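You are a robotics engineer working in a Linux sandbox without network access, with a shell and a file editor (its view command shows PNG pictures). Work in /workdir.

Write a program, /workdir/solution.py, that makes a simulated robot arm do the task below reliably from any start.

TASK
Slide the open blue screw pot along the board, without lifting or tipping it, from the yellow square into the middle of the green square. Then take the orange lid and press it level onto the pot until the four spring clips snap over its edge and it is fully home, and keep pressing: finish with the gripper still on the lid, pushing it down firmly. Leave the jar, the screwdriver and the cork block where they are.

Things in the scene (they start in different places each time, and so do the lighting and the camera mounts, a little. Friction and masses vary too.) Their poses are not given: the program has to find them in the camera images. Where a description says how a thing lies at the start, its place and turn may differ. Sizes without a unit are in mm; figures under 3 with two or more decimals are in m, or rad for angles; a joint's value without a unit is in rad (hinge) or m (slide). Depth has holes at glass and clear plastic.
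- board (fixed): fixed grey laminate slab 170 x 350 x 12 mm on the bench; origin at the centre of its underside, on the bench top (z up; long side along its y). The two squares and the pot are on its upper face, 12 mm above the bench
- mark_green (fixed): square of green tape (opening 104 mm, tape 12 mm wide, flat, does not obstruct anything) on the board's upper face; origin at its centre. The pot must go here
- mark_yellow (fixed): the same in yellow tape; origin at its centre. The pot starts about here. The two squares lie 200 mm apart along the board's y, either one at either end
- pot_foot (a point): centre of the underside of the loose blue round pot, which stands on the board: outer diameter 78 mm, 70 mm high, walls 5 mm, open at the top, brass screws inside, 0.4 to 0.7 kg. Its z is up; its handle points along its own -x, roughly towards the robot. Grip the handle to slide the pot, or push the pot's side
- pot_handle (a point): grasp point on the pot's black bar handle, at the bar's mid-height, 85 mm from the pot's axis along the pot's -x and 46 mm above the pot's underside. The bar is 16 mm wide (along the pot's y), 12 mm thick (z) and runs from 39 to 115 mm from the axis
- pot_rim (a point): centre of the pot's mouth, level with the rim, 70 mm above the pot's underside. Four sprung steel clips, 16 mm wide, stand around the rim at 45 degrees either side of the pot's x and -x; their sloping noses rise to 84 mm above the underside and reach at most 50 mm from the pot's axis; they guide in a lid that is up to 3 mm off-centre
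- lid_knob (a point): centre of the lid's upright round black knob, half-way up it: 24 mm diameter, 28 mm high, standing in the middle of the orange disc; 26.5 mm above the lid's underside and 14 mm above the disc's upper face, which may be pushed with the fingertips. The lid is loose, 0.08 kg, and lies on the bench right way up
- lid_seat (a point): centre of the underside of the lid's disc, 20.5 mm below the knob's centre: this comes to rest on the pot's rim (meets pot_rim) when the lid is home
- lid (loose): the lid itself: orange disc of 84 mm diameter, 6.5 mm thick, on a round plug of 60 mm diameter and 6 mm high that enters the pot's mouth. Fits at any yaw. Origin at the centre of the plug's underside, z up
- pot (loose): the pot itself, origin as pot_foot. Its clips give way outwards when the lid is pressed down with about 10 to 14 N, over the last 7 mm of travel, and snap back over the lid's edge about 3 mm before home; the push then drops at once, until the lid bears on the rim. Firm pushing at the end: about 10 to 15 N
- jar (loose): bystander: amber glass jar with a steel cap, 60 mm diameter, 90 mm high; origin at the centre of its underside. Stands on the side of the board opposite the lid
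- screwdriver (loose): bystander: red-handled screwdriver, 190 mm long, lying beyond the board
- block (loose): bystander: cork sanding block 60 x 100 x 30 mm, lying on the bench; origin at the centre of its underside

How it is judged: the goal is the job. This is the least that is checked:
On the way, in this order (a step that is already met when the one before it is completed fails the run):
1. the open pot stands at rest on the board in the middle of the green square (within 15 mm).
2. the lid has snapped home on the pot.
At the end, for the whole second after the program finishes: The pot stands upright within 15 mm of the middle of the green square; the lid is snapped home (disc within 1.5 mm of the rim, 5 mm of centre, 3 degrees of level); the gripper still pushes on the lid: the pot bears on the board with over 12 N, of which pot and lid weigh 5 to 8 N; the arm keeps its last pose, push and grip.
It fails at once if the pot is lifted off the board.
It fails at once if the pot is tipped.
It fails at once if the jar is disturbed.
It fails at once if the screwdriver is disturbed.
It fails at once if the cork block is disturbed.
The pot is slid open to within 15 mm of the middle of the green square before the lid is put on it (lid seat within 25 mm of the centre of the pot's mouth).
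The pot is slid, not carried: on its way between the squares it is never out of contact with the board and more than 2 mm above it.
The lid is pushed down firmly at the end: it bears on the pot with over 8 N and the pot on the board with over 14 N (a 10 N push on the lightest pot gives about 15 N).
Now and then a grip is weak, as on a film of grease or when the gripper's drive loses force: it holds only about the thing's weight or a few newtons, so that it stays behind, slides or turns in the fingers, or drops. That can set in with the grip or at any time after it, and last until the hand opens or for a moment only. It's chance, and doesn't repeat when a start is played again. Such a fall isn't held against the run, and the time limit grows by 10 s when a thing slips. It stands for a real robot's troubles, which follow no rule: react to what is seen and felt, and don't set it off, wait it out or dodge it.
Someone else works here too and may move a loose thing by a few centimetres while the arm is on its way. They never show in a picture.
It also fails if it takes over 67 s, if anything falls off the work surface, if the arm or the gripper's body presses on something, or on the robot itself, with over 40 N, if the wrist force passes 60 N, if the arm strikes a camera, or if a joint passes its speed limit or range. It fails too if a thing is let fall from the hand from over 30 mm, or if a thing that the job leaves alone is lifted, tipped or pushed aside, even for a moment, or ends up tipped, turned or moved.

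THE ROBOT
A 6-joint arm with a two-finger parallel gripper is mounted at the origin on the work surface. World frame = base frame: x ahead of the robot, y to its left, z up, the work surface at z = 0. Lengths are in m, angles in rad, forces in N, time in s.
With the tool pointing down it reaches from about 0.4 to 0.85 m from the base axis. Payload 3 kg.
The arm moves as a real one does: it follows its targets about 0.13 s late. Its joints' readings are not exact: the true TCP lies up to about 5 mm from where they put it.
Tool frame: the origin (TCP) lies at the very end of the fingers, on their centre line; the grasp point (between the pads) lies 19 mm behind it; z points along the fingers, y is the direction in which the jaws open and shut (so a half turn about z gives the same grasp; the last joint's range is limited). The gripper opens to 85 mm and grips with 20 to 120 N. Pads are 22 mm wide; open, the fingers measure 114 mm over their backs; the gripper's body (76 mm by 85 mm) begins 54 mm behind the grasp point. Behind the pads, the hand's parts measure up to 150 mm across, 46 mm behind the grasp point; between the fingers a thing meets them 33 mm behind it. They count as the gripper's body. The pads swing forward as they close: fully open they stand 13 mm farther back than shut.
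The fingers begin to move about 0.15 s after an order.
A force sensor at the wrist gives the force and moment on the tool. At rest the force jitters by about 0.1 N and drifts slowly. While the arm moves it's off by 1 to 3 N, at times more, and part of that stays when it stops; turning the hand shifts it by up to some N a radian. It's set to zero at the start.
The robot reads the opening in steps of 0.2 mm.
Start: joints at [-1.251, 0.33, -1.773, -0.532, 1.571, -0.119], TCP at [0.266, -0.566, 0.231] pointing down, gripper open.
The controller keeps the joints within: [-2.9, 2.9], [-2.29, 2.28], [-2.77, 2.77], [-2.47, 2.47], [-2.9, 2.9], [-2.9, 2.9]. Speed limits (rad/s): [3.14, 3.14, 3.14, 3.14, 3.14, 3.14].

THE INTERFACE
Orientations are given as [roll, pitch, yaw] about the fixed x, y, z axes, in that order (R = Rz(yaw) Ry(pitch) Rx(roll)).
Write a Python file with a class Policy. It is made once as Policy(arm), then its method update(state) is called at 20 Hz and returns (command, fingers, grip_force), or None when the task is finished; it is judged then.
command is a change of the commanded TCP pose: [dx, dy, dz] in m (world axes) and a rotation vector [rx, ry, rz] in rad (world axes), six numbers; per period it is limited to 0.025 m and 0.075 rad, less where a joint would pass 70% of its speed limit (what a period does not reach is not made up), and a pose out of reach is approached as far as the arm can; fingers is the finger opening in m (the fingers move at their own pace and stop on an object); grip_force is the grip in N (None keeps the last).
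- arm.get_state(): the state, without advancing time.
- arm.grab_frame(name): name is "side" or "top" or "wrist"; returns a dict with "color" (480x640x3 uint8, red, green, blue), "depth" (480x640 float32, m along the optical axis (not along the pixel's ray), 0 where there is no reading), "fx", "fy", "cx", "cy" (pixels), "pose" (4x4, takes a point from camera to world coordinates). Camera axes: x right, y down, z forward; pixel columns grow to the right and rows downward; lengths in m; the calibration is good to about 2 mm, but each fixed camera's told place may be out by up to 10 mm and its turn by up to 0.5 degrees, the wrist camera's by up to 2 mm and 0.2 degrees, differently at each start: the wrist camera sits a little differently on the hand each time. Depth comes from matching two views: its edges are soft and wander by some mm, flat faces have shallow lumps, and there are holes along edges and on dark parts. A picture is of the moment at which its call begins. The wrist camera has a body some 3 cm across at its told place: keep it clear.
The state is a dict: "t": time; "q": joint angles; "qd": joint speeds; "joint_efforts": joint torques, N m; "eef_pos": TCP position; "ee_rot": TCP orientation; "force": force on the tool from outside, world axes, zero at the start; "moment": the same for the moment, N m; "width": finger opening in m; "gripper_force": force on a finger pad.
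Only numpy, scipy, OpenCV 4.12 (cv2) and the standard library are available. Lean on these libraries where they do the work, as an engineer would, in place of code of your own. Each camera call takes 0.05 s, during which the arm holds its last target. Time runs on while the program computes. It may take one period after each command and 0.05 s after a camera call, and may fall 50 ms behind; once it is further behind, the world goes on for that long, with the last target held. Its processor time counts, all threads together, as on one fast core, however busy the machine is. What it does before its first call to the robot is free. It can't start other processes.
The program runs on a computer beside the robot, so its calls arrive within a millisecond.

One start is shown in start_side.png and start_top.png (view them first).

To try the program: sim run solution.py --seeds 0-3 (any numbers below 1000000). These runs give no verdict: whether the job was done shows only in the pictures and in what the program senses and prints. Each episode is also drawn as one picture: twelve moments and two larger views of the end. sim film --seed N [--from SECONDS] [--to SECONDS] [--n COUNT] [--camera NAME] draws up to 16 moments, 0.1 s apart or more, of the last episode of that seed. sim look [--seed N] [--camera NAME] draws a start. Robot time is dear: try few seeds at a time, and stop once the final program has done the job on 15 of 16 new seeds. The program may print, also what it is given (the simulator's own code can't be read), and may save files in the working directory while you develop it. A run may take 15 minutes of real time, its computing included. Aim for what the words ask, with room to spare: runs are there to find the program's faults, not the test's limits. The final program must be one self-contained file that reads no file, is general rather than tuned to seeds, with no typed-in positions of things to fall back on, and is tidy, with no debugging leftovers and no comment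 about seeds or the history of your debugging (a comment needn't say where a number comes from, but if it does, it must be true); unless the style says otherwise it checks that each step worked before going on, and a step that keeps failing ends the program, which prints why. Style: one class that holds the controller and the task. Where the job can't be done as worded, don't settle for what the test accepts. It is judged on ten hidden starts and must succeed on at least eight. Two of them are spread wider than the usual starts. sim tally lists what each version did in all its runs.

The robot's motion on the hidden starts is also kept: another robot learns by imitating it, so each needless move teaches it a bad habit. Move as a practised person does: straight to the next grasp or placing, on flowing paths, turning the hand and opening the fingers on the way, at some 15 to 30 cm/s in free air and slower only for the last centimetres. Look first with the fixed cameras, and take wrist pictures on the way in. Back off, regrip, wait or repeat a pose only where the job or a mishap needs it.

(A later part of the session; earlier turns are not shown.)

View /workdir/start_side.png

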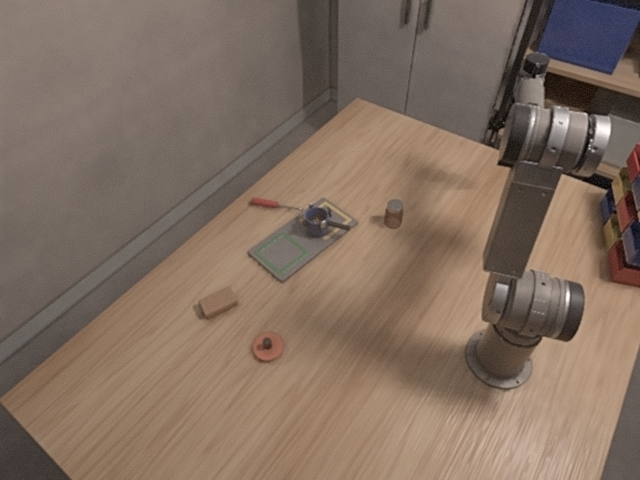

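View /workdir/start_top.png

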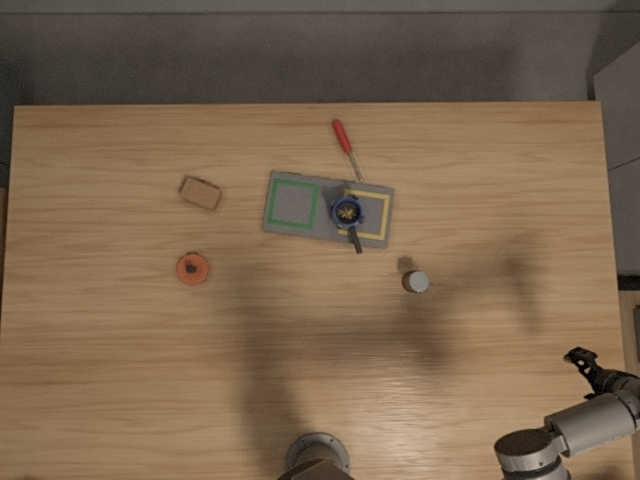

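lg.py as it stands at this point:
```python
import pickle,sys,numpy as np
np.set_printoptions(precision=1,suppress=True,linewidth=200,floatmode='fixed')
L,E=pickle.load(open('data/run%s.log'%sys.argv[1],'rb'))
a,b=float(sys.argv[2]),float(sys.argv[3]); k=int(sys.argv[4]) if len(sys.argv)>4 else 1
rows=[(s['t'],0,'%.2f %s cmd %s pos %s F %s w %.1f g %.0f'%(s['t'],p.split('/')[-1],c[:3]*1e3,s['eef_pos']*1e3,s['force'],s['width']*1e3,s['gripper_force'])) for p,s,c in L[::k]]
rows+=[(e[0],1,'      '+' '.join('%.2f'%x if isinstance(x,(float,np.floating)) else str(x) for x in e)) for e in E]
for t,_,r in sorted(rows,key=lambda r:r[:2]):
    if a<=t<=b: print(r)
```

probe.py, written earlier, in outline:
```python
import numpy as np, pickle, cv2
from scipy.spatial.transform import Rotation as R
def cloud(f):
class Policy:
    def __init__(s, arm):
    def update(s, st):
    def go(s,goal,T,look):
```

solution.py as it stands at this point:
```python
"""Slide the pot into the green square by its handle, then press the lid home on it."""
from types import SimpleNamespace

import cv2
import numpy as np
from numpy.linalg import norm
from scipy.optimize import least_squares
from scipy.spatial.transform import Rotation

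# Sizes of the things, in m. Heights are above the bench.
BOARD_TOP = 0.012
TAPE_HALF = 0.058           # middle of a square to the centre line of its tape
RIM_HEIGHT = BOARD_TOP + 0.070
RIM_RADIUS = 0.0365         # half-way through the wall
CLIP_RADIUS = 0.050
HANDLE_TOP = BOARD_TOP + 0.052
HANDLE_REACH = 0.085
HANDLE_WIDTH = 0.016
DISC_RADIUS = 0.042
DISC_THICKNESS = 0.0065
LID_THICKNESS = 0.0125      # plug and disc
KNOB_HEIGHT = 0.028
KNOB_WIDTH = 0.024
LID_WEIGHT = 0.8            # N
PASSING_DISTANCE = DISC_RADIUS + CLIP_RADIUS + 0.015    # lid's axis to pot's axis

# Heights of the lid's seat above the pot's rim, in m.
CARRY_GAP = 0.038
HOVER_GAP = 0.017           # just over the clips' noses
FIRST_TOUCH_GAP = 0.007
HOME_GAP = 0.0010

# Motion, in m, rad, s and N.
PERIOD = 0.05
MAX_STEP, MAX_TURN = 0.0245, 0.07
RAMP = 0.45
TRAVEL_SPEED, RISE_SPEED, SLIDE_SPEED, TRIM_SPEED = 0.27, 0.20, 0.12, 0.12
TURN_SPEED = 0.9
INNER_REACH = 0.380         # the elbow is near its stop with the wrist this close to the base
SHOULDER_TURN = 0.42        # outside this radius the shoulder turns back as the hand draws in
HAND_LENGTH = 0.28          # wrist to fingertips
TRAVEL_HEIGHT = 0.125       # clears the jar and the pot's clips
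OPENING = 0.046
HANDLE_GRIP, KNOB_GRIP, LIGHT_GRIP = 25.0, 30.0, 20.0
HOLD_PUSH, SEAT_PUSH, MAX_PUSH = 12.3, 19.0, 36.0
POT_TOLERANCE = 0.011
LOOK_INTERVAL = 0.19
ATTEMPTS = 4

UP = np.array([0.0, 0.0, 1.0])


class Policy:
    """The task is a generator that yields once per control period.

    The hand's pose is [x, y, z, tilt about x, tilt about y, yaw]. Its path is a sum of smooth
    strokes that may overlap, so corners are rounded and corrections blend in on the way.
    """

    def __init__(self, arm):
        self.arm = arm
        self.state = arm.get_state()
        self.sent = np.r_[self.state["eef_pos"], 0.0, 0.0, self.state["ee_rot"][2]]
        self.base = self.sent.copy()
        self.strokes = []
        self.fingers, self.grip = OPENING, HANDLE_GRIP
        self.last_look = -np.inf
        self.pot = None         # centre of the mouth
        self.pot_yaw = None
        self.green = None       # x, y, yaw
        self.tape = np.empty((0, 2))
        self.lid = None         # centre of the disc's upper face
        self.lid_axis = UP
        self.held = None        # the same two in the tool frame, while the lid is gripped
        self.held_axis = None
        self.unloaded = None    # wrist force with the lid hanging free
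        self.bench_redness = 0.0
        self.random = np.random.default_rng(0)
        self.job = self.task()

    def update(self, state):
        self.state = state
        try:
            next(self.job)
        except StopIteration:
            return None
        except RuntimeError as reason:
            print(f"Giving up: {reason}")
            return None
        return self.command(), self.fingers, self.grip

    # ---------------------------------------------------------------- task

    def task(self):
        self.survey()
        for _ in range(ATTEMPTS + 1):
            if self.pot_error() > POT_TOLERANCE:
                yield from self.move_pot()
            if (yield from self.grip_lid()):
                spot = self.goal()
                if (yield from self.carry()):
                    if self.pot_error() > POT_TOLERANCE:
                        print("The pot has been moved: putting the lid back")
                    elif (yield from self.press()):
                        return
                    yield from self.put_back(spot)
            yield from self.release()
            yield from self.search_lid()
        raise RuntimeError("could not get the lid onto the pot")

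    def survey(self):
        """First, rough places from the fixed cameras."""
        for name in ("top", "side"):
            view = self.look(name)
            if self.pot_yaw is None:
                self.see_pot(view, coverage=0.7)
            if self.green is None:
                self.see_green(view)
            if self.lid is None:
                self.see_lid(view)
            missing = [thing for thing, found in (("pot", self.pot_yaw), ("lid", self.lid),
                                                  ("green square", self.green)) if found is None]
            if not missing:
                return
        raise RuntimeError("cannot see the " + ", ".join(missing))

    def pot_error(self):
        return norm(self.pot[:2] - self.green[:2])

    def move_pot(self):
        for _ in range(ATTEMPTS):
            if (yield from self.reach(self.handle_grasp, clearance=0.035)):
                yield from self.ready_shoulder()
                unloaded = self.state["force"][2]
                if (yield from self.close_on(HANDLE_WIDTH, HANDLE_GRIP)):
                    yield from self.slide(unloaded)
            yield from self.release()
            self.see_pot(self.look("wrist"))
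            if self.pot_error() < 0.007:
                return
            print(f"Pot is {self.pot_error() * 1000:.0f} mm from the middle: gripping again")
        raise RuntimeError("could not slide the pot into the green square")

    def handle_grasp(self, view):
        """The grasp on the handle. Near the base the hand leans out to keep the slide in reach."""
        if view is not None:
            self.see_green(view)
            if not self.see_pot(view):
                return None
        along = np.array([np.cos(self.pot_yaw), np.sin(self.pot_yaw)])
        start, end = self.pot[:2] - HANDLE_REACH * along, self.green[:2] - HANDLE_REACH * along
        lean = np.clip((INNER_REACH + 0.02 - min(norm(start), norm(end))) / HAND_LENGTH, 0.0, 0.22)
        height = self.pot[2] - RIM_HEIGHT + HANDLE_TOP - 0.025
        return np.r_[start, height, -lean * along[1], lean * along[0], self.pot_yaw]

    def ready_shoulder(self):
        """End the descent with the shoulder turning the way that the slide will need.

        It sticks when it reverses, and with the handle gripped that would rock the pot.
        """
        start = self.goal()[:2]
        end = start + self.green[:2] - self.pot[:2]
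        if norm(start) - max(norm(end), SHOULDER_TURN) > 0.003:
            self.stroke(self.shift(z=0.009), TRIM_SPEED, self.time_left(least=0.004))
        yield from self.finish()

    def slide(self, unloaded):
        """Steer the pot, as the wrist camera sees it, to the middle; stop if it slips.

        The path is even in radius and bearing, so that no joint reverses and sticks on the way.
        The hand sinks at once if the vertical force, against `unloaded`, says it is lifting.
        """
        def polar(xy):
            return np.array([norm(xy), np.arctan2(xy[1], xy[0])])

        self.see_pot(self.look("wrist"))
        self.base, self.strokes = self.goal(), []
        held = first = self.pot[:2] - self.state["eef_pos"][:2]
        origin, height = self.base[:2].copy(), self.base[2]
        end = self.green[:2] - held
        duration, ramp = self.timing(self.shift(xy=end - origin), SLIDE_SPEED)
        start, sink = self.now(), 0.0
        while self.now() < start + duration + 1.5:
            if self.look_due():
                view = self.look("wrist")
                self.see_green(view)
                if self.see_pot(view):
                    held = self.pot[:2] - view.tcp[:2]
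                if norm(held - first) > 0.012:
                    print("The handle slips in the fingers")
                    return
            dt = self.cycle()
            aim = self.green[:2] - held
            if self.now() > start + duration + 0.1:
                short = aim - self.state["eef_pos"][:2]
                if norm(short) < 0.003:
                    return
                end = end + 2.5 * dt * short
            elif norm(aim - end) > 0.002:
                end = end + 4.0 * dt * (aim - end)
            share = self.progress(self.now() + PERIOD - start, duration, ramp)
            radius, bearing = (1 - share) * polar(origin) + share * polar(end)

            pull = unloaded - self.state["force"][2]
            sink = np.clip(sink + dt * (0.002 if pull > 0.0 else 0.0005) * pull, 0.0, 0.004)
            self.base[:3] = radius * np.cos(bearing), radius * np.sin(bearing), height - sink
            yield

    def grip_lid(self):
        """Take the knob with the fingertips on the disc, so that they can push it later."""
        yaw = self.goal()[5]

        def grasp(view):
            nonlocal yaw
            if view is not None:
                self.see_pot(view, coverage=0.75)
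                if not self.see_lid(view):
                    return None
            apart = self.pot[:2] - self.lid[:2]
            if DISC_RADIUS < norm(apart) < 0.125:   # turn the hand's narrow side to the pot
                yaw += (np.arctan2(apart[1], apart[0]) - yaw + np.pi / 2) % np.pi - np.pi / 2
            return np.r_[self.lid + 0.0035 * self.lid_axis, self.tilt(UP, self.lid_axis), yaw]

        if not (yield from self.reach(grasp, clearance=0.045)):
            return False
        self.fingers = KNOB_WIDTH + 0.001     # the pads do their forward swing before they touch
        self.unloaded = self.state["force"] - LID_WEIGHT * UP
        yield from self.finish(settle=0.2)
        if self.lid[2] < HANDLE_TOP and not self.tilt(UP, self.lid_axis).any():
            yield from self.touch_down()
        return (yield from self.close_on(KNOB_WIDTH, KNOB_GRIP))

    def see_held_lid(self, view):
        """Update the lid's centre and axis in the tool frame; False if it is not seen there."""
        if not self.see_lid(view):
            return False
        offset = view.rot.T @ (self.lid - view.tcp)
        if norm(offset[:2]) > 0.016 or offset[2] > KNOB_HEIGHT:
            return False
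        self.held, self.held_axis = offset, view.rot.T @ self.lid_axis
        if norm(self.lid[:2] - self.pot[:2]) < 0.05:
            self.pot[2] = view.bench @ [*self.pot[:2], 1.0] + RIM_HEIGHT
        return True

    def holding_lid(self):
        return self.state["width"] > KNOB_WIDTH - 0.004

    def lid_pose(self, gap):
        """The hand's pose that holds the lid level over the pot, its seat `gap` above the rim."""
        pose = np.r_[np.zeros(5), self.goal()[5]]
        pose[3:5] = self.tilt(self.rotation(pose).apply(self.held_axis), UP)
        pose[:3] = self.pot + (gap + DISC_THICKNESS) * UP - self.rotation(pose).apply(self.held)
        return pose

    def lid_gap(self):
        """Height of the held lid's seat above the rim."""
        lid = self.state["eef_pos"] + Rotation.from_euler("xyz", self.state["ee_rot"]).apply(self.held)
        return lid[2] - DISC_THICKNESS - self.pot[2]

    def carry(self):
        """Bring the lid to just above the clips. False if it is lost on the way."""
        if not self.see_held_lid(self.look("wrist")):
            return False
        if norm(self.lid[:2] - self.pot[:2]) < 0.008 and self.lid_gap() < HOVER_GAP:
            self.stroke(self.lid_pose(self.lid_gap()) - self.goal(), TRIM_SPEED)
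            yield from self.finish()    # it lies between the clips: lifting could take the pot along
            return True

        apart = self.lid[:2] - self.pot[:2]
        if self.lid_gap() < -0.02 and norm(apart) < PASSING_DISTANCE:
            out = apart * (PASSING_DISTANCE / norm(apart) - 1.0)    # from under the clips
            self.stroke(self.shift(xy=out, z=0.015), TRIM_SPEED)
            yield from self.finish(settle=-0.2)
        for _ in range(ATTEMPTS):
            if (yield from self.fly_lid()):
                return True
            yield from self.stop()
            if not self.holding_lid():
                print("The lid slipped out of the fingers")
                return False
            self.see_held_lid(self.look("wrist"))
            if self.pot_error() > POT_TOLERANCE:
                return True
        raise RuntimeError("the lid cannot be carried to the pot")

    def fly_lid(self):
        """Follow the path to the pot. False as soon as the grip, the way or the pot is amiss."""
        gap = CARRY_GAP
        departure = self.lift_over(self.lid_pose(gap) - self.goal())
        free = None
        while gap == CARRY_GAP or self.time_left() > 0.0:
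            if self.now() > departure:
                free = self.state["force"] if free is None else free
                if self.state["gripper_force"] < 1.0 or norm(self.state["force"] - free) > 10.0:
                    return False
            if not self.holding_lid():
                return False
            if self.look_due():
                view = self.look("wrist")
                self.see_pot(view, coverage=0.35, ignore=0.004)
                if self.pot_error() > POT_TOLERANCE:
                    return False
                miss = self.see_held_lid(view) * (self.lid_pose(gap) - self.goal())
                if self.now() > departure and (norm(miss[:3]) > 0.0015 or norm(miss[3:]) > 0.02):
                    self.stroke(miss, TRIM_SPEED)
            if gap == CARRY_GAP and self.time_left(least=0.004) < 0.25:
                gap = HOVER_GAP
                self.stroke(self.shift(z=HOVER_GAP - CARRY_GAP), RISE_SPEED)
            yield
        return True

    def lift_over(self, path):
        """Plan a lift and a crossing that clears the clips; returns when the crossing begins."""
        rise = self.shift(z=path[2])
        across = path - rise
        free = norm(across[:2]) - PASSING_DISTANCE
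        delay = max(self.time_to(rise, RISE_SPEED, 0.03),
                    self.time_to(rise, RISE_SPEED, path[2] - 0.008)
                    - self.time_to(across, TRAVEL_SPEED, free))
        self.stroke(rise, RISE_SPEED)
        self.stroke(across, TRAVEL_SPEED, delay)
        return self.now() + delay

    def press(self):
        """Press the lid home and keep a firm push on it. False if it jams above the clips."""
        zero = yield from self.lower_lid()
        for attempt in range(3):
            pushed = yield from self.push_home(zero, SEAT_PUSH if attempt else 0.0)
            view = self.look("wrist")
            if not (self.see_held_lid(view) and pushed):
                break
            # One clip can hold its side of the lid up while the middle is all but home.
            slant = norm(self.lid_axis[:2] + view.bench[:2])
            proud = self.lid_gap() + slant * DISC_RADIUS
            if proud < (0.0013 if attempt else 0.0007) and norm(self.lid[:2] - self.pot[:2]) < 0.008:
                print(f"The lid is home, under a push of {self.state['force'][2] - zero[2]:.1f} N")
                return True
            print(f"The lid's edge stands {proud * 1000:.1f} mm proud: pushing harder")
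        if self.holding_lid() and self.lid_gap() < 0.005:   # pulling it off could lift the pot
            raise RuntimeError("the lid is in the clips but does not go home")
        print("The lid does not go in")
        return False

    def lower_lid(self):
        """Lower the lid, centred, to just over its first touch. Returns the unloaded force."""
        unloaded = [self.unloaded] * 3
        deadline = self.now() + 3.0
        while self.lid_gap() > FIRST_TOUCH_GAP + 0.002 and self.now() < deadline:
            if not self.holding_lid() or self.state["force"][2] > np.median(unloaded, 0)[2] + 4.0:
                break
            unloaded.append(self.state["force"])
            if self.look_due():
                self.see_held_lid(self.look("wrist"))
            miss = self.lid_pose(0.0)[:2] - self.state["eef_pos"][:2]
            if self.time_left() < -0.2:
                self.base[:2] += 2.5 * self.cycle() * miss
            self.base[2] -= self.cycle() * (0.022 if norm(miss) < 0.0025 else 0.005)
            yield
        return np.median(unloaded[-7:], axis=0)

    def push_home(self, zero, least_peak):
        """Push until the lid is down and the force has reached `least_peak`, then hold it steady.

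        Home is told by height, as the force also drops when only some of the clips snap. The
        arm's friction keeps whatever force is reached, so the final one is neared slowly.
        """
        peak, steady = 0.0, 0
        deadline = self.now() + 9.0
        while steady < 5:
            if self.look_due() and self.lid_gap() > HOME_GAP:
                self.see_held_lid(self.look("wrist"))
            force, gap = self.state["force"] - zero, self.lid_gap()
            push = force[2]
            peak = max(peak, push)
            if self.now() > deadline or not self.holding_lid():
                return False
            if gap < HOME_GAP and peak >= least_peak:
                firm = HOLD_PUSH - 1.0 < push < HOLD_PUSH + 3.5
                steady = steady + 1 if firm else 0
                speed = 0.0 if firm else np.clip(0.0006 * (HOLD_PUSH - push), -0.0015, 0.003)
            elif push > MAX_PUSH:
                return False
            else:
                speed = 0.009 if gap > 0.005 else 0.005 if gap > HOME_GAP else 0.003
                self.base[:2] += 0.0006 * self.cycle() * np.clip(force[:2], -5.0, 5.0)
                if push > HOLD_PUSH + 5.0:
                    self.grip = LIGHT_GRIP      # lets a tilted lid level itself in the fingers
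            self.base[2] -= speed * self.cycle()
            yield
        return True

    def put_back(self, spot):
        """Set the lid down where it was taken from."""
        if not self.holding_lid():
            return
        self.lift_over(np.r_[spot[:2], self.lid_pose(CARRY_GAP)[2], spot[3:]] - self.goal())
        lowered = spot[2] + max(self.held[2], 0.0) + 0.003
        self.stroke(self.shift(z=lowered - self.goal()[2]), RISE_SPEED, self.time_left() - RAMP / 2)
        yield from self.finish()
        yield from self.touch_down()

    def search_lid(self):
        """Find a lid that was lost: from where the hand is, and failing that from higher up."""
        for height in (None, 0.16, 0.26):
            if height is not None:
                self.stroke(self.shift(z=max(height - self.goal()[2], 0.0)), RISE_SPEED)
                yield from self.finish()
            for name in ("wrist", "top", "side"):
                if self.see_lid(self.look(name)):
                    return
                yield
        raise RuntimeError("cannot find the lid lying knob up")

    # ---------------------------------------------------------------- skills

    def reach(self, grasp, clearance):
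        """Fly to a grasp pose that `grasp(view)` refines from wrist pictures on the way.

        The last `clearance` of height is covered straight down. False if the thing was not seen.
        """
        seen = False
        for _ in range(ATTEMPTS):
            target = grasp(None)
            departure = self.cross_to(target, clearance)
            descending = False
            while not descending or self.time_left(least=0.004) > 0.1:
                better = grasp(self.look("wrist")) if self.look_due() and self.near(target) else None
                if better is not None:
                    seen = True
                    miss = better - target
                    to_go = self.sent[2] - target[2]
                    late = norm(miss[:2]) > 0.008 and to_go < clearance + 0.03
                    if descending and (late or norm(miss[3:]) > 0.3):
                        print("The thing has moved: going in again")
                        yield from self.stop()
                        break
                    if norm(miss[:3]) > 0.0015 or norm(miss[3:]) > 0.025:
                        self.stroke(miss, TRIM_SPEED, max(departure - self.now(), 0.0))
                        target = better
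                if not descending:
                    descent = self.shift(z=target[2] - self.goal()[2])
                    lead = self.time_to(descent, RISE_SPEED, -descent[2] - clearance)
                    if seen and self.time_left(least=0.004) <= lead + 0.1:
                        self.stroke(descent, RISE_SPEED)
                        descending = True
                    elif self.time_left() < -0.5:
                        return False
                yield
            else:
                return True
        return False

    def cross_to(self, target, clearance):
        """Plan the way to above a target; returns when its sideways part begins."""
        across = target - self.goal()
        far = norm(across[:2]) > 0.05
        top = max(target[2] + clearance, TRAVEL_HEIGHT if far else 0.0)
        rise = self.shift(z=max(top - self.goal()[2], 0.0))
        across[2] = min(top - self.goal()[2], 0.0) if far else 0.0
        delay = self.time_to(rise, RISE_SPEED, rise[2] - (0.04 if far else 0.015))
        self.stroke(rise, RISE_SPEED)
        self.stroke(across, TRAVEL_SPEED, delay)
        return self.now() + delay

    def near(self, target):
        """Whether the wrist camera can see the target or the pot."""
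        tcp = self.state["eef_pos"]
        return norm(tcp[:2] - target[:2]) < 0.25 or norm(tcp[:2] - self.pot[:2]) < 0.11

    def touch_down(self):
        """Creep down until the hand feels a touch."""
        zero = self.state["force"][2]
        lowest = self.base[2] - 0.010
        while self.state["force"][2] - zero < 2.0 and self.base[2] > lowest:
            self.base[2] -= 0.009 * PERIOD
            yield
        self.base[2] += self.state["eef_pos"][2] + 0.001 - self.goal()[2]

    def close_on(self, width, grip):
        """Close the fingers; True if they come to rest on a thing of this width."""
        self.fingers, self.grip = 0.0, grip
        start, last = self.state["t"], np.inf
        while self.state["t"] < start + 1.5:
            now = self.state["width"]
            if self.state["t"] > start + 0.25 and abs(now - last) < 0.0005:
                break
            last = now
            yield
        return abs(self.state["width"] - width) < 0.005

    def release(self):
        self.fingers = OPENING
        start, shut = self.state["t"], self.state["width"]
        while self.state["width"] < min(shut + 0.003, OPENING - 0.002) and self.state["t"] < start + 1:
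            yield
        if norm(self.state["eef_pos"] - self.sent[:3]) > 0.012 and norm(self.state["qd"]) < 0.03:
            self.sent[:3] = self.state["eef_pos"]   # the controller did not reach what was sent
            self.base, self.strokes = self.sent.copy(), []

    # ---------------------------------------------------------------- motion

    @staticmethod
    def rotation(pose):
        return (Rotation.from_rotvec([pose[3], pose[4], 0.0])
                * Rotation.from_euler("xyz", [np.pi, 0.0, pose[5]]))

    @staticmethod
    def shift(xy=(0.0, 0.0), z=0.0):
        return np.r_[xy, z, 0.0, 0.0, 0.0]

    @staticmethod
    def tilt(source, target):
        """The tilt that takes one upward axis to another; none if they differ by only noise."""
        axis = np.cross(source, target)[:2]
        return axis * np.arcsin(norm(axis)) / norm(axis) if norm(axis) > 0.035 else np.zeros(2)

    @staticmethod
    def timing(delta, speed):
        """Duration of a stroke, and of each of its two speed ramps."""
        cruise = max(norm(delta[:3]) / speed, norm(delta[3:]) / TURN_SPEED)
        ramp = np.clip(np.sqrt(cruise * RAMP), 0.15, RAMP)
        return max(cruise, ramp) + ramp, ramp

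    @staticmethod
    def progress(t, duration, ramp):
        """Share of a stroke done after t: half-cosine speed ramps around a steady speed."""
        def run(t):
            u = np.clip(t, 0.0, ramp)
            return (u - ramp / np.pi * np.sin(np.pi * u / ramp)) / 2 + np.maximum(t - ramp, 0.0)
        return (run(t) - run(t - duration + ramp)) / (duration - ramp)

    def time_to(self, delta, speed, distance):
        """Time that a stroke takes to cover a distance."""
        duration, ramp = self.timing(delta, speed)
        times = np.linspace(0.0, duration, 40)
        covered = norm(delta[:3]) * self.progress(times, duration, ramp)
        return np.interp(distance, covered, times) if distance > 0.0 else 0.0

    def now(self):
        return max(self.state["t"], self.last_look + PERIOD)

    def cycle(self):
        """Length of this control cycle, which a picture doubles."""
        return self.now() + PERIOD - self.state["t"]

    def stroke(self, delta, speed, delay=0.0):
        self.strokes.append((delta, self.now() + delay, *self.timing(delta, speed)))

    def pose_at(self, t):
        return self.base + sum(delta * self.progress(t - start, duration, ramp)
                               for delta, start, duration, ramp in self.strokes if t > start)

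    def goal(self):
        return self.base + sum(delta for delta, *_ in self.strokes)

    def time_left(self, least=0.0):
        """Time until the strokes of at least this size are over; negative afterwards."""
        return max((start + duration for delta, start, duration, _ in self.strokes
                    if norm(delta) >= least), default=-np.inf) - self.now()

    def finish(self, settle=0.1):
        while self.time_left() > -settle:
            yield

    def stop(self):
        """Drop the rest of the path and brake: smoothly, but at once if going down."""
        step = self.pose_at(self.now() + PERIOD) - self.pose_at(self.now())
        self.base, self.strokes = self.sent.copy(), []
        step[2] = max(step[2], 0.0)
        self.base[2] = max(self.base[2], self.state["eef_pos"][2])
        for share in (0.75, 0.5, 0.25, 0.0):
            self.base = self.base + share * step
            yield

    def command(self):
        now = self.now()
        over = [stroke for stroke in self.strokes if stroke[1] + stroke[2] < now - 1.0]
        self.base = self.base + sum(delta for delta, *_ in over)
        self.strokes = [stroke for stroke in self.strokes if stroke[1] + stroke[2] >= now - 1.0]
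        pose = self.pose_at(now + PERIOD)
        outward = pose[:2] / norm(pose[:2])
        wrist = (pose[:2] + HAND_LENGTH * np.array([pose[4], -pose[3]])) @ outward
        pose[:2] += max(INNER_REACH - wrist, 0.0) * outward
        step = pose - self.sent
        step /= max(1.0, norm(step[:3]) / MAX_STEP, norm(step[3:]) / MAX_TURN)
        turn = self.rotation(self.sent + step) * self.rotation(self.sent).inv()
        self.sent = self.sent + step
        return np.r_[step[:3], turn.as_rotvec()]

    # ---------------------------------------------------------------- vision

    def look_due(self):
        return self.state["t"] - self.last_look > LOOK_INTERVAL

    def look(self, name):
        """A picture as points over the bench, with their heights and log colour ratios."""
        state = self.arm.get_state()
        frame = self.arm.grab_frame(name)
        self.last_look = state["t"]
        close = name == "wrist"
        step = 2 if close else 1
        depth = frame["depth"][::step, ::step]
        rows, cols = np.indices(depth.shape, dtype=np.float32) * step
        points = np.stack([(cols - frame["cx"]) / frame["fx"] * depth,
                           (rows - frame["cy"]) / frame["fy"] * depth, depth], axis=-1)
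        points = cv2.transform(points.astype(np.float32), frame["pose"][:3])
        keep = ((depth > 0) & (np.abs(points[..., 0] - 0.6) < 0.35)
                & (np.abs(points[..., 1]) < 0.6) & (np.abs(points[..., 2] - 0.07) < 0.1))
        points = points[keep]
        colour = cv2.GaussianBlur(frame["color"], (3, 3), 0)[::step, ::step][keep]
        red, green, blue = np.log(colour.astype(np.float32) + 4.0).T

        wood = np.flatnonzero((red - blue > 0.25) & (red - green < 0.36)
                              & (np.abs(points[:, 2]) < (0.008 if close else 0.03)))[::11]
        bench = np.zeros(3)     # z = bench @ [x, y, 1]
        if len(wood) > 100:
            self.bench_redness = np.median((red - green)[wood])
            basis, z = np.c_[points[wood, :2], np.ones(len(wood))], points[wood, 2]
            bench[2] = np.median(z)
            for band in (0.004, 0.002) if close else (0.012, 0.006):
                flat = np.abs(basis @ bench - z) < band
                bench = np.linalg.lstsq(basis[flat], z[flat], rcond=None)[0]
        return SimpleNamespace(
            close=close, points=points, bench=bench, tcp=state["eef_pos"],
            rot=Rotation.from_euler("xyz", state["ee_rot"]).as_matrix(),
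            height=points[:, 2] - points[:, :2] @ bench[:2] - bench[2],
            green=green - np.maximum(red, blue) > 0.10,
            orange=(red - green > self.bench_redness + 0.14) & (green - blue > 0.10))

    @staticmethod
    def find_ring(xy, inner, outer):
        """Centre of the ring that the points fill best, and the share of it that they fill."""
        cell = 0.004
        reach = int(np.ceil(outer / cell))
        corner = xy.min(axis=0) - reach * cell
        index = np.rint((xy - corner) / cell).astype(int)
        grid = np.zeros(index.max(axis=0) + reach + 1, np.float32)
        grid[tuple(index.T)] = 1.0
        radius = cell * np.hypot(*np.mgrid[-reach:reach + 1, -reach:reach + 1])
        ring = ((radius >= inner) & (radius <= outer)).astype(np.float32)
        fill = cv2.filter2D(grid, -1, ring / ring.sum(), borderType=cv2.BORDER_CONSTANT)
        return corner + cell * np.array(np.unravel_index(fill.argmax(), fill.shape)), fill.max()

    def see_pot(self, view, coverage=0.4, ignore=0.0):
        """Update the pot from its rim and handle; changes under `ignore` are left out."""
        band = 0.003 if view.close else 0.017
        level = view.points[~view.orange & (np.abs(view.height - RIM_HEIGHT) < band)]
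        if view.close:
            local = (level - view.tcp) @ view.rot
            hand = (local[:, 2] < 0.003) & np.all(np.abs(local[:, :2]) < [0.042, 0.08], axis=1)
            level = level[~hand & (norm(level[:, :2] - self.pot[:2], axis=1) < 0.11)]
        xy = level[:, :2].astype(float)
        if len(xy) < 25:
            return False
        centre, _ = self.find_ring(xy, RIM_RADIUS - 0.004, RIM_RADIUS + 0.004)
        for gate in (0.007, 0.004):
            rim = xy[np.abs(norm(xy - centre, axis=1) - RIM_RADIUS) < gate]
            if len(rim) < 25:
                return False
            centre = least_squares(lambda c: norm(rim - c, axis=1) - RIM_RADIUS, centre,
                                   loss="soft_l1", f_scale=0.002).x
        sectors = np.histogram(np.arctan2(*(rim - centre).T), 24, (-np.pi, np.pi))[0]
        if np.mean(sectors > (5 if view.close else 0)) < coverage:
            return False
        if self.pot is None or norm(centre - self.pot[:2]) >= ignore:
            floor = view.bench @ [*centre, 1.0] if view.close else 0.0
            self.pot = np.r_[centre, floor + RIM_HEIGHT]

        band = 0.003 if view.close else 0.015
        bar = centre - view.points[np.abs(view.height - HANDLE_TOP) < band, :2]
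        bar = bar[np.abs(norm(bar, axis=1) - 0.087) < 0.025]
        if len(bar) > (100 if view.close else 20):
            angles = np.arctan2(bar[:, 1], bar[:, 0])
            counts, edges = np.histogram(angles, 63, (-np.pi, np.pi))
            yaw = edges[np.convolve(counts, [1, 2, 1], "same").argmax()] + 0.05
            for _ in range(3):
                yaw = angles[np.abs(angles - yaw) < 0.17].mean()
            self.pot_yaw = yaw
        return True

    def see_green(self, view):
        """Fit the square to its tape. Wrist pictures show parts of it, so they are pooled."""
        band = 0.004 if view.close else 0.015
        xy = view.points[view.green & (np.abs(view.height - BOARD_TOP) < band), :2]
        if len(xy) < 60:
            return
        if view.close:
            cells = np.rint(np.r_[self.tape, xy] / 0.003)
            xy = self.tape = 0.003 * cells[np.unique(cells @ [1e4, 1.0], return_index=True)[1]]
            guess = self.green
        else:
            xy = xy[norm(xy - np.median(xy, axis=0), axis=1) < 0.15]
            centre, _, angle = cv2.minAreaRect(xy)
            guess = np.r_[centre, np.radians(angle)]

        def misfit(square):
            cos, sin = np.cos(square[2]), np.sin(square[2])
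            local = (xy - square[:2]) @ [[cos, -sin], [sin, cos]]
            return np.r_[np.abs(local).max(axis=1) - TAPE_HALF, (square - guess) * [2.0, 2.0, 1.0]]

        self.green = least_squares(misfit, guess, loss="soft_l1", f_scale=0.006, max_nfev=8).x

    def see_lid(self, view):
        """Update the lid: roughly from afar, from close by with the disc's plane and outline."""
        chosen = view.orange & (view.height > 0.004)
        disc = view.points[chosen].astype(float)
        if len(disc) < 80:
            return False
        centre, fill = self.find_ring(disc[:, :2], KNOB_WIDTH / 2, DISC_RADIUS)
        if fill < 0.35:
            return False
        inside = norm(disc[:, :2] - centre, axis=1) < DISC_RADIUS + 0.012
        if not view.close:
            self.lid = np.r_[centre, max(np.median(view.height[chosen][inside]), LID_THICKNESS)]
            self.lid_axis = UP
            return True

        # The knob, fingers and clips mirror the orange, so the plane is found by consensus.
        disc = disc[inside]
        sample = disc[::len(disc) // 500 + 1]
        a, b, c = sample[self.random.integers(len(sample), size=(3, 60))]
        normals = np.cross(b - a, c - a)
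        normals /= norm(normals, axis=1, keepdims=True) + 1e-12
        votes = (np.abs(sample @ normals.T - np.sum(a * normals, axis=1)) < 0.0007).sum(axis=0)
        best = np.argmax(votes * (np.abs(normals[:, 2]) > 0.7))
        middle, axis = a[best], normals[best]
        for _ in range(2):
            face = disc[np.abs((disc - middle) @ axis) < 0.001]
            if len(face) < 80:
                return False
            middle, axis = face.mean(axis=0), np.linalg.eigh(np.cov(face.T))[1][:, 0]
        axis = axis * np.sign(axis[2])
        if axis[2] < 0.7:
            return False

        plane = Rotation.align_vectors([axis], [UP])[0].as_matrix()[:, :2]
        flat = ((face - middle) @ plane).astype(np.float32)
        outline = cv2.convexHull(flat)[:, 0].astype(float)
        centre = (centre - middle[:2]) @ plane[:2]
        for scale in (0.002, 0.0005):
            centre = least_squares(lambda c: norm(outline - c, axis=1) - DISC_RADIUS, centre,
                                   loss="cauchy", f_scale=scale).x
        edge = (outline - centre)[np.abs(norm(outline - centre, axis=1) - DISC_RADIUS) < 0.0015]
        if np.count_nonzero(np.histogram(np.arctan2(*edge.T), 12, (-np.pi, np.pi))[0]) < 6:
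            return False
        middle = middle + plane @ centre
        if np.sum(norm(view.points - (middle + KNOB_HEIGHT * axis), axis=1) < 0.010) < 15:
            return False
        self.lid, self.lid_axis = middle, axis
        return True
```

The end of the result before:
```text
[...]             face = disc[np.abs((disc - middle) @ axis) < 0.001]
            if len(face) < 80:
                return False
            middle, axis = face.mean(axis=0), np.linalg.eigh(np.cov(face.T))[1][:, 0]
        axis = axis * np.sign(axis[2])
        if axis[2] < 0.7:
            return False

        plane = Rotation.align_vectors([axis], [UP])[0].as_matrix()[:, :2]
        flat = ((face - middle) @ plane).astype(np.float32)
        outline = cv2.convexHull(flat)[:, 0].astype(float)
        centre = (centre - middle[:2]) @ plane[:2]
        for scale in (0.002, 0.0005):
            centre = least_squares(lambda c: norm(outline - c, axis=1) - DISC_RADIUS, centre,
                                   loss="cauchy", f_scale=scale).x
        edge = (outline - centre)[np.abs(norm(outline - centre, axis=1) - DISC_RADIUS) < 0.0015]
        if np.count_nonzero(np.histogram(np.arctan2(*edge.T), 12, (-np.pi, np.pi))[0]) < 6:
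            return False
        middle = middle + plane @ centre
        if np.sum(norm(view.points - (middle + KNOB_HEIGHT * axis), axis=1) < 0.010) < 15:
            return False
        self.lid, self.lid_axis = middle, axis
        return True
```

```bash
cd /workdir; python3 lg.py 3951 12.6 19 2 | cut -c1-120
```

```text
12.65 fly_lid cmd [592.7 -24.8 124.7] pos [587.0  32.2 126.2] F [-1.5  0.3 -1.5] w 23.1 g 30
12.75 fly_lid cmd [597.6 -62.5 124.7] pos [590.5   5.6 127.8] F [-2.0  0.3 -0.6] w 23.1 g 30
      12.75 pot [ 611.0 -167.7   79.5] 9.84 [ 612.4 -169.8  126.1] rim 81.28
      12.75 lid [589.9   7.6 127.3] [-0.1  0.2] tool [-0.2 -2.1  0.5] h 129.37
12.90 fly_lid cmd [601.5 -91.7 124.7] pos [596.0 -33.0 128.6] F [-1.9  1.3 -0.2] w 23.1 g 30
      12.95 pot [ 611.0 -167.7   79.5] 10.05 [ 612.4 -169.8  126.1] rim 81.79
      12.95 lid [597.5 -46.0 128.0] [-0.4  0.2] tool [-0.4 -2.0  0.6] h 130.07
13.05 fly_lid cmd [ 606.6 -131.2  124.7] pos [601.7 -74.8 128.7] F [-1.4  1.0 -0.9] w 23.1 g 30
13.15 fly_lid cmd [ 610.3 -159.7  124.7] pos [ 605.7 -101.3  128.7] F [-1.1  0.2 -0.4] w 23.1 g 30
      13.15 pot [ 611.0 -167.7   79.5] 10.05 [ 612.4 -169.8  126.1] rim 81.72
      13.15 lid [604.8 -99.6 128.1] [-0.1  0.2] tool [-0.5 -1.8  0.6] h 130.15
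13.30 fly_lid cmd [ 611.4 -167.8  123.2] pos [ 610.1 -136.7  128.3] F [-1.9  1.4 -0.9] w 23.1 g 30
      13.35 pot [ 611.0 -167.7   79.5] 10.05 [ 612.4 -169.8  126.1] rim 81.82
      13.35 lid [ 610.4 -145.4  127.3] [-0.0  0.1] tool [-0.4 -1.8  0.6] h 129.38
13.45 fly_lid cmd [ 611.6 -169.4  111.1] pos [ 612.1 -160.9  126.2] F [ 0.8 -1.4  0.6] w 26.0 g 1
13.55 stop cmd [ 611.6 -169.4  118.6] pos [ 611.2 -166.2  118.6] F [-3.4 -5.0  8.8] w 12.8 g 11
13.65 stop cmd [ 611.6 -169.4  118.6] pos [ 612.4 -167.9  114.9] F [-1.0  1.0  5.9] w 0.4 g 3
13.75 release cmd [ 611.6 -169.4  118.6] pos [ 612.4 -168.0  114.9] F [ 1.1  1.8 10.5] w 0.0 g 5
13.85 release cmd [ 611.6 -169.4  118.6] pos [ 612.1 -168.0  114.9] F [ 1.4 -0.6  5.6] w 0.0 g 3
13.95 reach cmd [ 611.6 -169.4  118.8] pos [ 612.0 -167.9  115.0] F [-1.2 -0.7  9.3] w 5.9 g 4
      13.95 lid [ 608.3 -163.2   86.5] [0.3 0.0] tool [-2.7 -5.3 28.6] h 88.44
14.10 reach cmd [ 611.5 -169.2  123.3] pos [ 611.4 -168.3  114.6] F [-1.0 -0.1 -0.4] w 28.3 g 0
      14.15 lid [ 608.4 -157.8   86.4] [ 0.3 -0.0] tool [ -0.8 -10.8  28.9] h 88.37
14.25 reach cmd [ 608.9 -163.1  133.9] pos [ 610.7 -168.4  119.0] F [-1.4 -0.1 -0.5] w 45.8 g 0
14.35 reach cmd [ 608.4 -158.0  134.7] pos [ 610.0 -168.1  127.5] F [-1.9 -0.5 -0.4] w 46.0 g 0
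      14.35 lid [ 607.1 -159.2   86.4] [ 0.3 -0.1] tool [-1.3 -9.3 41.2] h 88.42
14.50 reach cmd [ 607.8 -158.5  131.4] pos [ 610.9 -166.1  137.6] F [-0.9 -0.5  0.7] w 46.0 g 0
      14.55 lid [ 607.4 -159.5   86.4] [ 0.3 -0.1] tool [-2.5 -5.2 51.1] h 88.45
14.65 reach cmd [ 607.2 -159.2  114.9] pos [ 608.2 -161.3  134.7] F [-1.0  0.3  0.6] w 46.0 g 0
14.75 reach cmd [ 607.2 -159.2   96.1] pos [ 608.4 -160.8  129.2] F [-1.2 -0.1  1.2] w 46.0 g 0
      14.75 lid [ 607.6 -159.3   86.3] [ 0.3 -0.1] tool [-0.7 -1.7 42.9] h 88.40
14.90 reach cmd [ 607.2 -159.2   90.6] pos [ 608.0 -160.6  111.7] F [-1.5 -0.4  0.6] w 46.0 g 0
15.00 finish cmd [ 607.2 -159.2   89.9] pos [ 607.6 -160.5  100.0] F [-1.1 -0.2 -0.1] w 46.0 g 0
15.10 finish cmd [ 607.2 -159.2   89.9] pos [ 607.4 -160.4   94.0] F [-1.4 -0.1 -0.2] w 46.0 g 0
15.20 finish cmd [ 607.2 -159.2   89.9] pos [ 607.5 -159.8   92.0] F [-1.4  0.0 -0.0] w 32.7 g 0
15.30 close_on cmd [ 607.2 -159.2   89.9] pos [ 607.6 -159.6   91.4] F [-0.8 -0.5  0.9] w 25.0 g 0
15.40 close_on cmd [ 607.2 -159.2   89.9] pos [ 607.6 -159.5   91.1] F [-1.3 -1.0  1.2] w 25.0 g 0
15.50 close_on cmd [ 607.2 -159.2   89.9] pos [ 607.7 -159.6   91.2] F [-3.7  0.2  5.2] w 22.9 g 29
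      15.55 lid [ 607.7 -157.8   86.5] [ 0.3 -0.1] tool [ 0.3 -1.7  4.8] h 88.43
15.65 fly_lid cmd [ 607.2 -159.2   91.0] pos [ 607.7 -159.6   91.3] F [-3.6  0.1  5.2] w 22.9 g 29
15.75 fly_lid cmd [ 607.2 -159.2  103.4] pos [ 607.7 -159.6   91.2] F [-3.5  0.3  5.3] w 22.9 g 29
      15.75 lid [ 607.7 -157.9   86.5] [ 0.3 -0.0] tool [ 0.3 -1.7  4.8] h 88.41
15.90 fly_lid cmd [ 607.2 -159.2  116.3] pos [ 606.7 -159.2   92.0] F [-0.4  0.0 -8.0] w 22.9 g 30
      15.95 lid [ 605.2 -157.2   90.4] [ 0.7 -0.2] tool [ 0.5 -1.2  4.8] h 92.37
16.05 fly_lid cmd [ 608.0 -161.5  128.1] pos [ 603.3 -157.8  104.6] F [-2.2 -0.3 -7.2] w 22.9 g 30
16.15 fly_lid cmd [ 610.9 -169.3  120.5] pos [ 604.7 -158.3  116.2] F [-2.2  0.6 -5.6] w 22.9 g 30
      16.15 lid [ 604.7 -156.6  111.4] [ 0.7 -0.3] tool [ 0.3 -1.7  4.8] h 113.38
16.30 fly_lid cmd [ 610.9 -169.5  111.7] pos [ 609.3 -160.5  124.9] F [-1.1  1.5 -2.6] w 22.9 g 30
      16.35 lid [ 610.3 -160.4  118.7] [-0.2 -0.3] tool [ 0.6 -1.8  4.9] h 120.73
16.45 fly_lid cmd [ 610.9 -169.5  108.3] pos [ 610.7 -165.5  116.7] F [-1.0 -0.1 -6.1] w 22.9 g 30
16.55 lower_lid cmd [ 610.9 -169.5  105.9] pos [ 611.4 -167.5  112.3] F [-1.1 -0.2 -6.5] w 22.9 g 30
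      16.55 lid [ 611.6 -165.7  107.4] [-0.0 -0.2] tool [ 0.5 -1.8  4.9] h 109.43
16.70 lower_lid cmd [ 610.8 -169.6  103.7] pos [ 611.8 -169.1  109.5] F [-1.2 -0.4 -5.9] w 22.9 g 30
      16.75 lid [ 612.2 -167.7  103.7] [ 0.0 -0.1] tool [ 0.5 -1.7  4.8] h 105.69
16.85 lower_lid cmd [ 610.3 -169.5  100.4] pos [ 612.4 -170.1  106.8] F [-1.2 -0.0 -6.3] w 22.9 g 30
16.95 lower_lid cmd [ 609.5 -169.1   98.8] pos [ 612.9 -170.5  105.2] F [-0.6 -0.4 -5.4] w 22.9 g 30
      16.95 lid [ 613.1 -169.3  100.3] [-0.3 -0.0] tool [ 0.4 -1.2  4.9] h 102.34
17.10 lower_lid cmd [ 609.4 -168.8   96.6] pos [ 611.1 -170.0  101.1] F [-1.0 -0.1 -6.0] w 22.9 g 30
      17.15 lid [ 610.7 -167.7   95.4] [ 0.1 -0.1] tool [ 0.4 -2.1  4.8] h 97.36
17.25 push_home cmd [ 609.4 -168.8   95.2] pos [ 610.0 -169.5   98.3] F [-1.6 -0.5 -6.2] w 22.9 g 30
17.35 push_home cmd [ 609.4 -168.8   93.9] pos [ 609.7 -169.4   96.9] F [-1.4 -0.3 -6.5] w 22.9 g 30
      17.35 lid [ 609.7 -167.6   92.0] [ 0.2 -0.2] tool [ 0.3 -1.8  4.9] h 94.01
17.50 push_home cmd [ 609.4 -168.8   93.4] pos [ 609.5 -169.3   95.4] F [-1.4 -0.3 -6.1] w 22.9 g 30
      17.55 lid [ 609.7 -167.4   90.0] [ 0.0 -0.2] tool [ 0.5 -1.9  4.9] h 91.99
17.65 push_home cmd [ 609.3 -168.8   92.6] pos [ 609.4 -169.3   94.2] F [-1.3 -0.2 -6.2] w 22.9 g 30
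17.75 push_home cmd [ 609.3 -168.8   91.9] pos [ 609.4 -169.3   93.6] F [-1.3 -0.3 -6.2] w 22.9 g 30
      17.75 lid [ 609.5 -167.9   88.8] [-0.1 -0.2] tool [ 0.4 -1.4  4.9] h 90.71
17.90 push_home cmd [ 609.3 -168.8   91.4] pos [ 609.4 -169.2   92.9] F [-1.5 -0.1 -6.2] w 22.9 g 30
      17.95 lid [ 609.3 -167.4   87.8] [ 0.2 -0.1] tool [ 0.3 -1.8  4.8] h 89.78
18.05 push_home cmd [ 609.3 -168.8   90.7] pos [ 609.3 -169.2   92.1] F [-1.2 -0.2 -6.3] w 22.9 g 30
18.15 push_home cmd [ 609.3 -168.8   90.4] pos [ 609.3 -169.2   91.6] F [-1.1 -0.3 -6.1] w 22.9 g 30
18.25 push_home cmd [ 609.3 -168.8   90.1] pos [ 609.4 -169.2   91.4] F [-1.4  0.2 -3.8] w 22.9 g 30
18.35 push_home cmd [ 609.3 -168.8   89.8] pos [ 609.6 -169.3   91.3] F [-2.3  0.4 -0.6] w 22.9 g 30
18.45 push_home cmd [ 609.3 -168.8   89.6] pos [ 609.8 -169.4   91.3] F [-3.3  0.9  3.8] w 22.9 g 31
18.55 push_home cmd [ 609.3 -168.8   89.6] pos [ 609.9 -169.5   91.3] F [-4.0  0.9  7.5] w 22.9 g 31
18.65 push_home cmd [ 609.3 -168.8   89.6] pos [ 610.0 -169.5   91.2] F [-4.0  1.1  8.0] w 22.9 g 31
18.75  cmd [ 609.3 -168.8   89.6] pos [ 610.0 -169.5   91.2] F [-4.3  1.0  8.3] w 22.9 g 31
      18.75 lid [ 610.0 -168.1   86.5] [0.3 0.1] tool [ 0.2 -1.4  4.7] h 88.44
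18.90  cmd [ 609.3 -168.8   89.6] pos [ 610.0 -169.5   91.2] F [-4.3  1.0  8.4] w 22.9 g 31
19.00  cmd [ 609.3 -168.8   89.6] pos [ 610.0 -169.5   91.3] F [-4.3  1.0  8.2] w 22.9 g 31
```

```bash
cd /workdir; python3 - <<'E'
s=open('solution.py').read()
def rep(a,b):
    global s
    assert s.count(a)==1,a
    s=s.replace(a,b)
rep('''                    if self.pot_error() > POT_TOLERANCE:
                        print("The pot has been moved: putting the lid back")
                    elif (yield from self.press()):
                        return
''','''                    if self.pot_error() > POT_TOLERANCE and not self.lid_in_clips():
                        print("The pot has been moved: putting the lid back")
                    elif (yield from self.press()):
                        if self.pot_error() > 0.015:
                            raise RuntimeError("the lid is on, but the pot is off the middle")
                        return
''')
rep('''        if norm(self.lid[:2] - self.pot[:2]) < 0.008 and self.lid_gap() < HOVER_GAP:
            self.stroke(self.lid_pose(self.lid_gap()) - self.goal(), TRIM_SPEED)
            yield from self.finish()    # it lies between the clips: lifting could take the pot along
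            return True
''','''        if self.lid_in_clips():
            self.pot[:2] = self.lid[:2]
            self.stroke(self.lid_pose(self.lid_gap()) - self.goal(), TRIM_SPEED)
            yield from self.finish()
            return True
''')
rep('''    def carry(self):''','''    def lid_in_clips(self):
        """Whether a clip may have hold of the lid, so that lifting it could lift the pot."""
        return -0.01 < self.lid_gap() < FIRST_TOUCH_GAP and norm(self.lid[:2] - self.pot[:2]) < 0.03

    def carry(self):''')
rep('''        if self.holding_lid() and self.lid_gap() < 0.005:   # pulling it off could lift the pot
''','''        if self.holding_lid() and self.lid_in_clips():
''')
rep('''        lid = self.state["eef_pos"] + Rotation.from_euler("xyz", self.state["ee_rot"]).apply(self.held)
        return lid[2] - DISC_THICKNESS - self.pot[2]''','''        offset = Rotation.from_euler("xyz", self.state["ee_rot"]).apply(self.held)
        return self.state["eef_pos"][2] + offset[2] - DISC_THICKNESS - self.pot[2]''')
rep("np.abs(points[..., 0] - 0.6) < 0.35","np.abs(points[..., 0] - 0.6) < 0.38")
open('solution.py','w').write(s)
E
cat > t4.py <<'E'

_P=Policy
class Policy(_P):
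    def task(s):
        s.survey(); v=s.look('top')
        p=v.points[(abs(v.height-.09)<.012)&(norm(v.points[:,:2]-s.pot[:2],axis=1)>.07),:2]
        jar,fill=s.find_ring(p.astype(float),0,.028)
        al=np.array([np.cos(s.pot_yaw),np.sin(s.pot_yaw)]); out=[]
        for c in (s.pot[:2],s.green[:2]):
            d=jar-(c-.085*al); out+=[round(1e3*d@al),round(1e3*(al[0]*d[1]-al[1]*d[0]))]
        print('R',out,'fill %.2f'%fill,'yaw %.0f'%np.degrees(s.pot_yaw),'lid-green %.0f'%(1e3*norm(s.lid[:2]-s.green[:2])),'r pot %.0f green %.0f lid %.0f'%(1e3*norm(s.pot[:2]),1e3*norm(s.green[:2]),1e3*norm(s.lid[:2])),'lid',np.round(s.lid[:2]*1e3),'err %.0f'%(1e3*s.pot_error()))
        return; yield
E
cat solution.py t4.py > e.py; sim run e.py --seeds 0-59 | grep -e ' R ' -e Giv -e Error | cat -n
python3 - <<'E'
import pickle,glob,numpy as np
from probe import cloud
from scipy.spatial.transform import Rotation as R
f=pickle.load(open('data/fly333_010.pkl','rb'));P=cloud(f)[f['depth']>0];st=f['st']
l=(P-st['eef_pos'])@R.from_euler('xyz',st['ee_rot']).as_matrix()
print(st['width'])
for z in range(5,80,10):
    m=abs(-l[:,2]*1e3-z)<3
    if m.sum(): print(z,np.round(np.percentile(abs(l[m,1]),99.5)*1e3),np.round(np.percentile(abs(l[m,0]),99)*1e3))
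E
```

```text
     1	    R [12, 318, 88, 493] fill 0.91 yaw 16 lid-green 218 r pot 629 green 621 lid 606 lid [ 499. -345.] err 191
     2	    R [215, -262, 119, -179] fill 0.91 yaw -31 lid-green 504 r pot 552 green 612 lid 672 lid [580. 340.] err 127
     3	    R [-102, 257, -70, 335] fill 0.89 yaw -11 lid-green 269 r pot 637 green 589 lid 711 lid [ 652. -285.] err 84
     4	    R [132, -352, 60, -156] fill 0.89 yaw -20 lid-green 519 r pot 622 green 651 lid 706 lid [624. 330.] err 209
     5	    R [22, 204, 44, 404] fill 0.93 yaw 3 lid-green 158 r pot 657 green 646 lid 673 lid [ 622. -257.] err 202
     6	    R [124, -284, 88, -364] fill 0.89 yaw -3 lid-green 370 r pot 535 green 574 lid 631 lid [492. 395.] err 88
     7	    R [-285, 298, -194, 148] fill 0.89 yaw -27 lid-green 465 r pot 714 green 692 lid 707 lid [ 586. -397.] err 175
     8	    R [225, 311, 264, 411] fill 0.91 yaw 25 lid-green 285 r pot 500 green 523 lid 716 lid [ 590. -405.] err 107
     9	    R [-191, 161, -92, 2] fill 0.93 yaw -22 lid-green 467 r pot 654 green 655 lid 699 lid [ 650. -257.] err 187
    10	    R [110, 474, 112, 326] fill 0.89 yaw 0 lid-green 418 r pot 541 green 524 lid 643 lid [ 509. -393.] err 148
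    11	    R [-87, 77, -155, 233] fill 0.95 yaw -27 lid-green 390 r pot 664 green 640 lid 656 lid [ 518. -403.] err 170
    12	    R [-38, 324, -19, 135] fill 0.88 yaw -12 lid-green 607 r pot 546 green 600 lid 633 lid [ 485. -407.] err 190
    13	    R [160, 165, 124, 375] fill 0.91 yaw -16 lid-green 351 r pot 524 green 475 lid 658 lid [ 533. -387.] err 213
    14	    R [-53, 427, -80, 498] fill 0.93 yaw -21 lid-green 214 r pot 580 green 597 lid 614 lid [ 490. -370.] err 76
    15	    R [47, -170, 61, -353] fill 0.87 yaw 12 lid-green 322 r pot 516 green 448 lid 685 lid [608. 316.] err 183
    16	    R [-73, 468, -31, 291] fill 0.93 yaw -25 lid-green 354 r pot 539 green 548 lid 617 lid [ 514. -341.] err 182
    17	    R [-79, 244, -104, 461] fill 0.94 yaw -13 lid-green 178 r pot 574 green 590 lid 575 lid [ 446. -363.] err 218
    18	    R [134, 321, 98, 212] fill 0.88 yaw 13 lid-green 432 r pot 542 green 565 lid 651 lid [ 571. -313.] err 114
    19	    R [111, 300, 49, 189] fill 0.91 yaw 17 lid-green 593 r pot 626 green 673 lid 633 lid [ 487. -404.] err 127
    20	    R [96, -321, 152, -466] fill 0.92 yaw -28 lid-green 247 r pot 677 green 706 lid 654 lid [567. 326.] err 156
    21	    R [-16, 468, 0, 266] fill 0.91 yaw -5 lid-green 418 r pot 606 green 583 lid 506 lid [ 375. -340.] err 203
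    22	    R [54, -295, 68, -418] fill 0.89 yaw -11 lid-green 190 r pot 544 green 572 lid 692 lid [609. 329.] err 124
    23	    R [-28, -232, -5, -417] fill 0.92 yaw 3 lid-green 214 r pot 621 green 597 lid 681 lid [595. 331.] err 186
    24	    R [-8, 149, 61, 346] fill 0.91 yaw 6 lid-green 360 r pot 655 green 587 lid 714 lid [ 594. -396.] err 209
    25	    R [63, 210, 57, 360] fill 0.96 yaw -13 lid-green 359 r pot 530 green 487 lid 580 lid [ 444. -372.] err 149
    26	    R [118, 394, 143, 508] fill 0.89 yaw 13 lid-green 170 r pot 578 green 614 lid 641 lid [ 508. -391.] err 117
    27	    R [83, -209, 1, -408] fill 0.93 yaw 23 lid-green 215 r pot 508 green 510 lid 699 lid [644. 273.] err 215
    28	    R [160, 282, 165, 385] fill 0.95 yaw 2 lid-green 231 r pot 551 green 558 lid 702 lid [ 626. -319.] err 103
    29	    R [192, -510, 194, -317] fill 0.95 yaw -11 lid-green 357 r pot 593 green 515 lid 663 lid [546. 377.] err 193
    30	    R [16, 289, 107, 473] fill 0.89 yaw 15 lid-green 161 r pot 633 green 614 lid 692 lid [ 613. -322.] err 206
    31	    R [95, -324, 108, -515] fill 0.93 yaw -9 lid-green 189 r pot 624 green 668 lid 542 lid [471. 270.] err 192
    32	    R [-45, 301, -56, 481] fill 0.92 yaw -1 lid-green 293 r pot 643 green 676 lid 662 lid [ 497. -438.] err 181
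    33	    R [167, 410, 131, 208] fill 0.91 yaw -2 lid-green 445 r pot 534 green 565 lid 636 lid [ 516. -371.] err 205
    34	    R [-67, 240, -8, 396] fill 0.93 yaw 11 lid-green 254 r pot 698 green 657 lid 566 lid [ 513. -240.] err 166
    35	    R [157, 272, 107, 140] fill 0.93 yaw 27 lid-green 433 r pot 570 green 592 lid 548 lid [ 506. -212.] err 142
    36	    R [182, -210, 224, -315] fill 0.90 yaw -6 lid-green 256 r pot 514 green 470 lid 614 lid [570. 227.] err 114
    37	    R [302, -166, 237, -108] fill 0.95 yaw -45 lid-green 352 r pot 521 green 541 lid 506 lid [460. 212.] err 87
    38	    R [24, 306, 40, 420] fill 0.93 yaw 9 lid-green 407 r pot 680 green 685 lid 661 lid [ 495. -439.] err 116
    39	    R [131, 326, 69, 142] fill 0.92 yaw 16 lid-green 522 r pot 575 green 619 lid 580 lid [ 491. -309.] err 194
    40	    R [9, -274, 0, -431] fill 0.93 yaw 6 lid-green 169 r pot 598 green 612 lid 685 lid [600. 330.] err 157
    41	    R [111, -340, 112, -478] fill 0.94 yaw -6 lid-green 223 r pot 550 green 583 lid 519 lid [412. 316.] err 138
    42	    R [-141, -348, -155, -501] fill 0.94 yaw 9 lid-green 188 r pot 658 green 678 lid 563 lid [478. 297.] err 154
    43	    R [-57, 298, -114, 456] fill 0.93 yaw -15 lid-green 182 r pot 597 green 636 lid 483 lid [ 434. -213.] err 168
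    44	    R [34, -350, 38, -138] fill 0.91 yaw 10 lid-green 389 r pot 579 green 635 lid 600 lid [559. 216.] err 212
    45	    R [-7, -241, -8, -127] fill 0.85 yaw 19 lid-green 563 r pot 570 green 633 lid 643 lid [537. 354.] err 114
    46	    R [67, -179, 36, -339] fill 0.97 yaw 12 lid-green 252 r pot 607 green 589 lid 668 lid [610. 272.] err 163
    47	    R [-41, 360, -91, 450] fill 0.91 yaw -20 lid-green 203 r pot 555 green 598 lid 608 lid [ 468. -388.] err 103
    48	    R [-16, -368, 24, -197] fill 0.93 yaw 1 lid-green 465 r pot 636 green 587 lid 729 lid [591. 427.] err 176
    49	    R [56, 416, 42, 294] fill 0.87 yaw -1 lid-green 355 r pot 561 green 565 lid 684 lid [ 584. -355.] err 123
    50	    R [75, -360, 17, -222] fill 0.91 yaw -25 lid-green 395 r pot 621 green 625 lid 529 lid [466. 252.] err 149
    51	    R [146, 356, 160, 496] fill 0.91 yaw 25 lid-green 245 r pot 599 green 661 lid 673 lid [ 563. -369.] err 140
    52	    R [102, 422, 41, 295] fill 0.89 yaw 9 lid-green 436 r pot 563 green 597 lid 634 lid [ 500. -390.] err 141
    53	    R [267, -279, 197, -108] fill 0.91 yaw -36 lid-green 444 r pot 539 green 520 lid 636 lid [572. 278.] err 186
    54	    R [125, 289, 84, 180] fill 0.93 yaw 30 lid-green 484 r pot 554 green 553 lid 651 lid [ 554. -341.] err 117
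    55	    R [-4, 216, -51, 93] fill 0.93 yaw 14 lid-green 460 r pot 575 green 622 lid 601 lid [ 548. -247.] err 132
    56	    R [-154, -188, -209, -398] fill 0.92 yaw 15 lid-green 246 r pot 679 green 692 lid 688 lid [578. 372.] err 218
    57	    R [66, 207, 132, 412] fill 0.91 yaw 20 lid-green 259 r pot 648 green 661 lid 492 lid [ 424. -250.] err 216
    58	    R [131, 236, 115, 134] fill 0.91 yaw -3 lid-green 596 r pot 531 green 579 lid 602 lid [ 462. -385.] err 104
    59	    R [172, -182, 191, -395] fill 0.89 yaw -5 lid-green 184 r pot 534 green 538 lid 636 lid [560. 303.] err 214
    60	    R [-58, -428, -48, -521] fill 0.95 yaw -14 lid-green 318 r pot 691 green 715 lid 491 lid [409. 271.] err 94
0.055008
5 106.0 63.0
15 77.0 49.0
25 73.0 16.0
35 74.0 25.0
45 75.0 23.0
55 63.0 14.0
65 62.0 17.0
75 60.0 18.0
```

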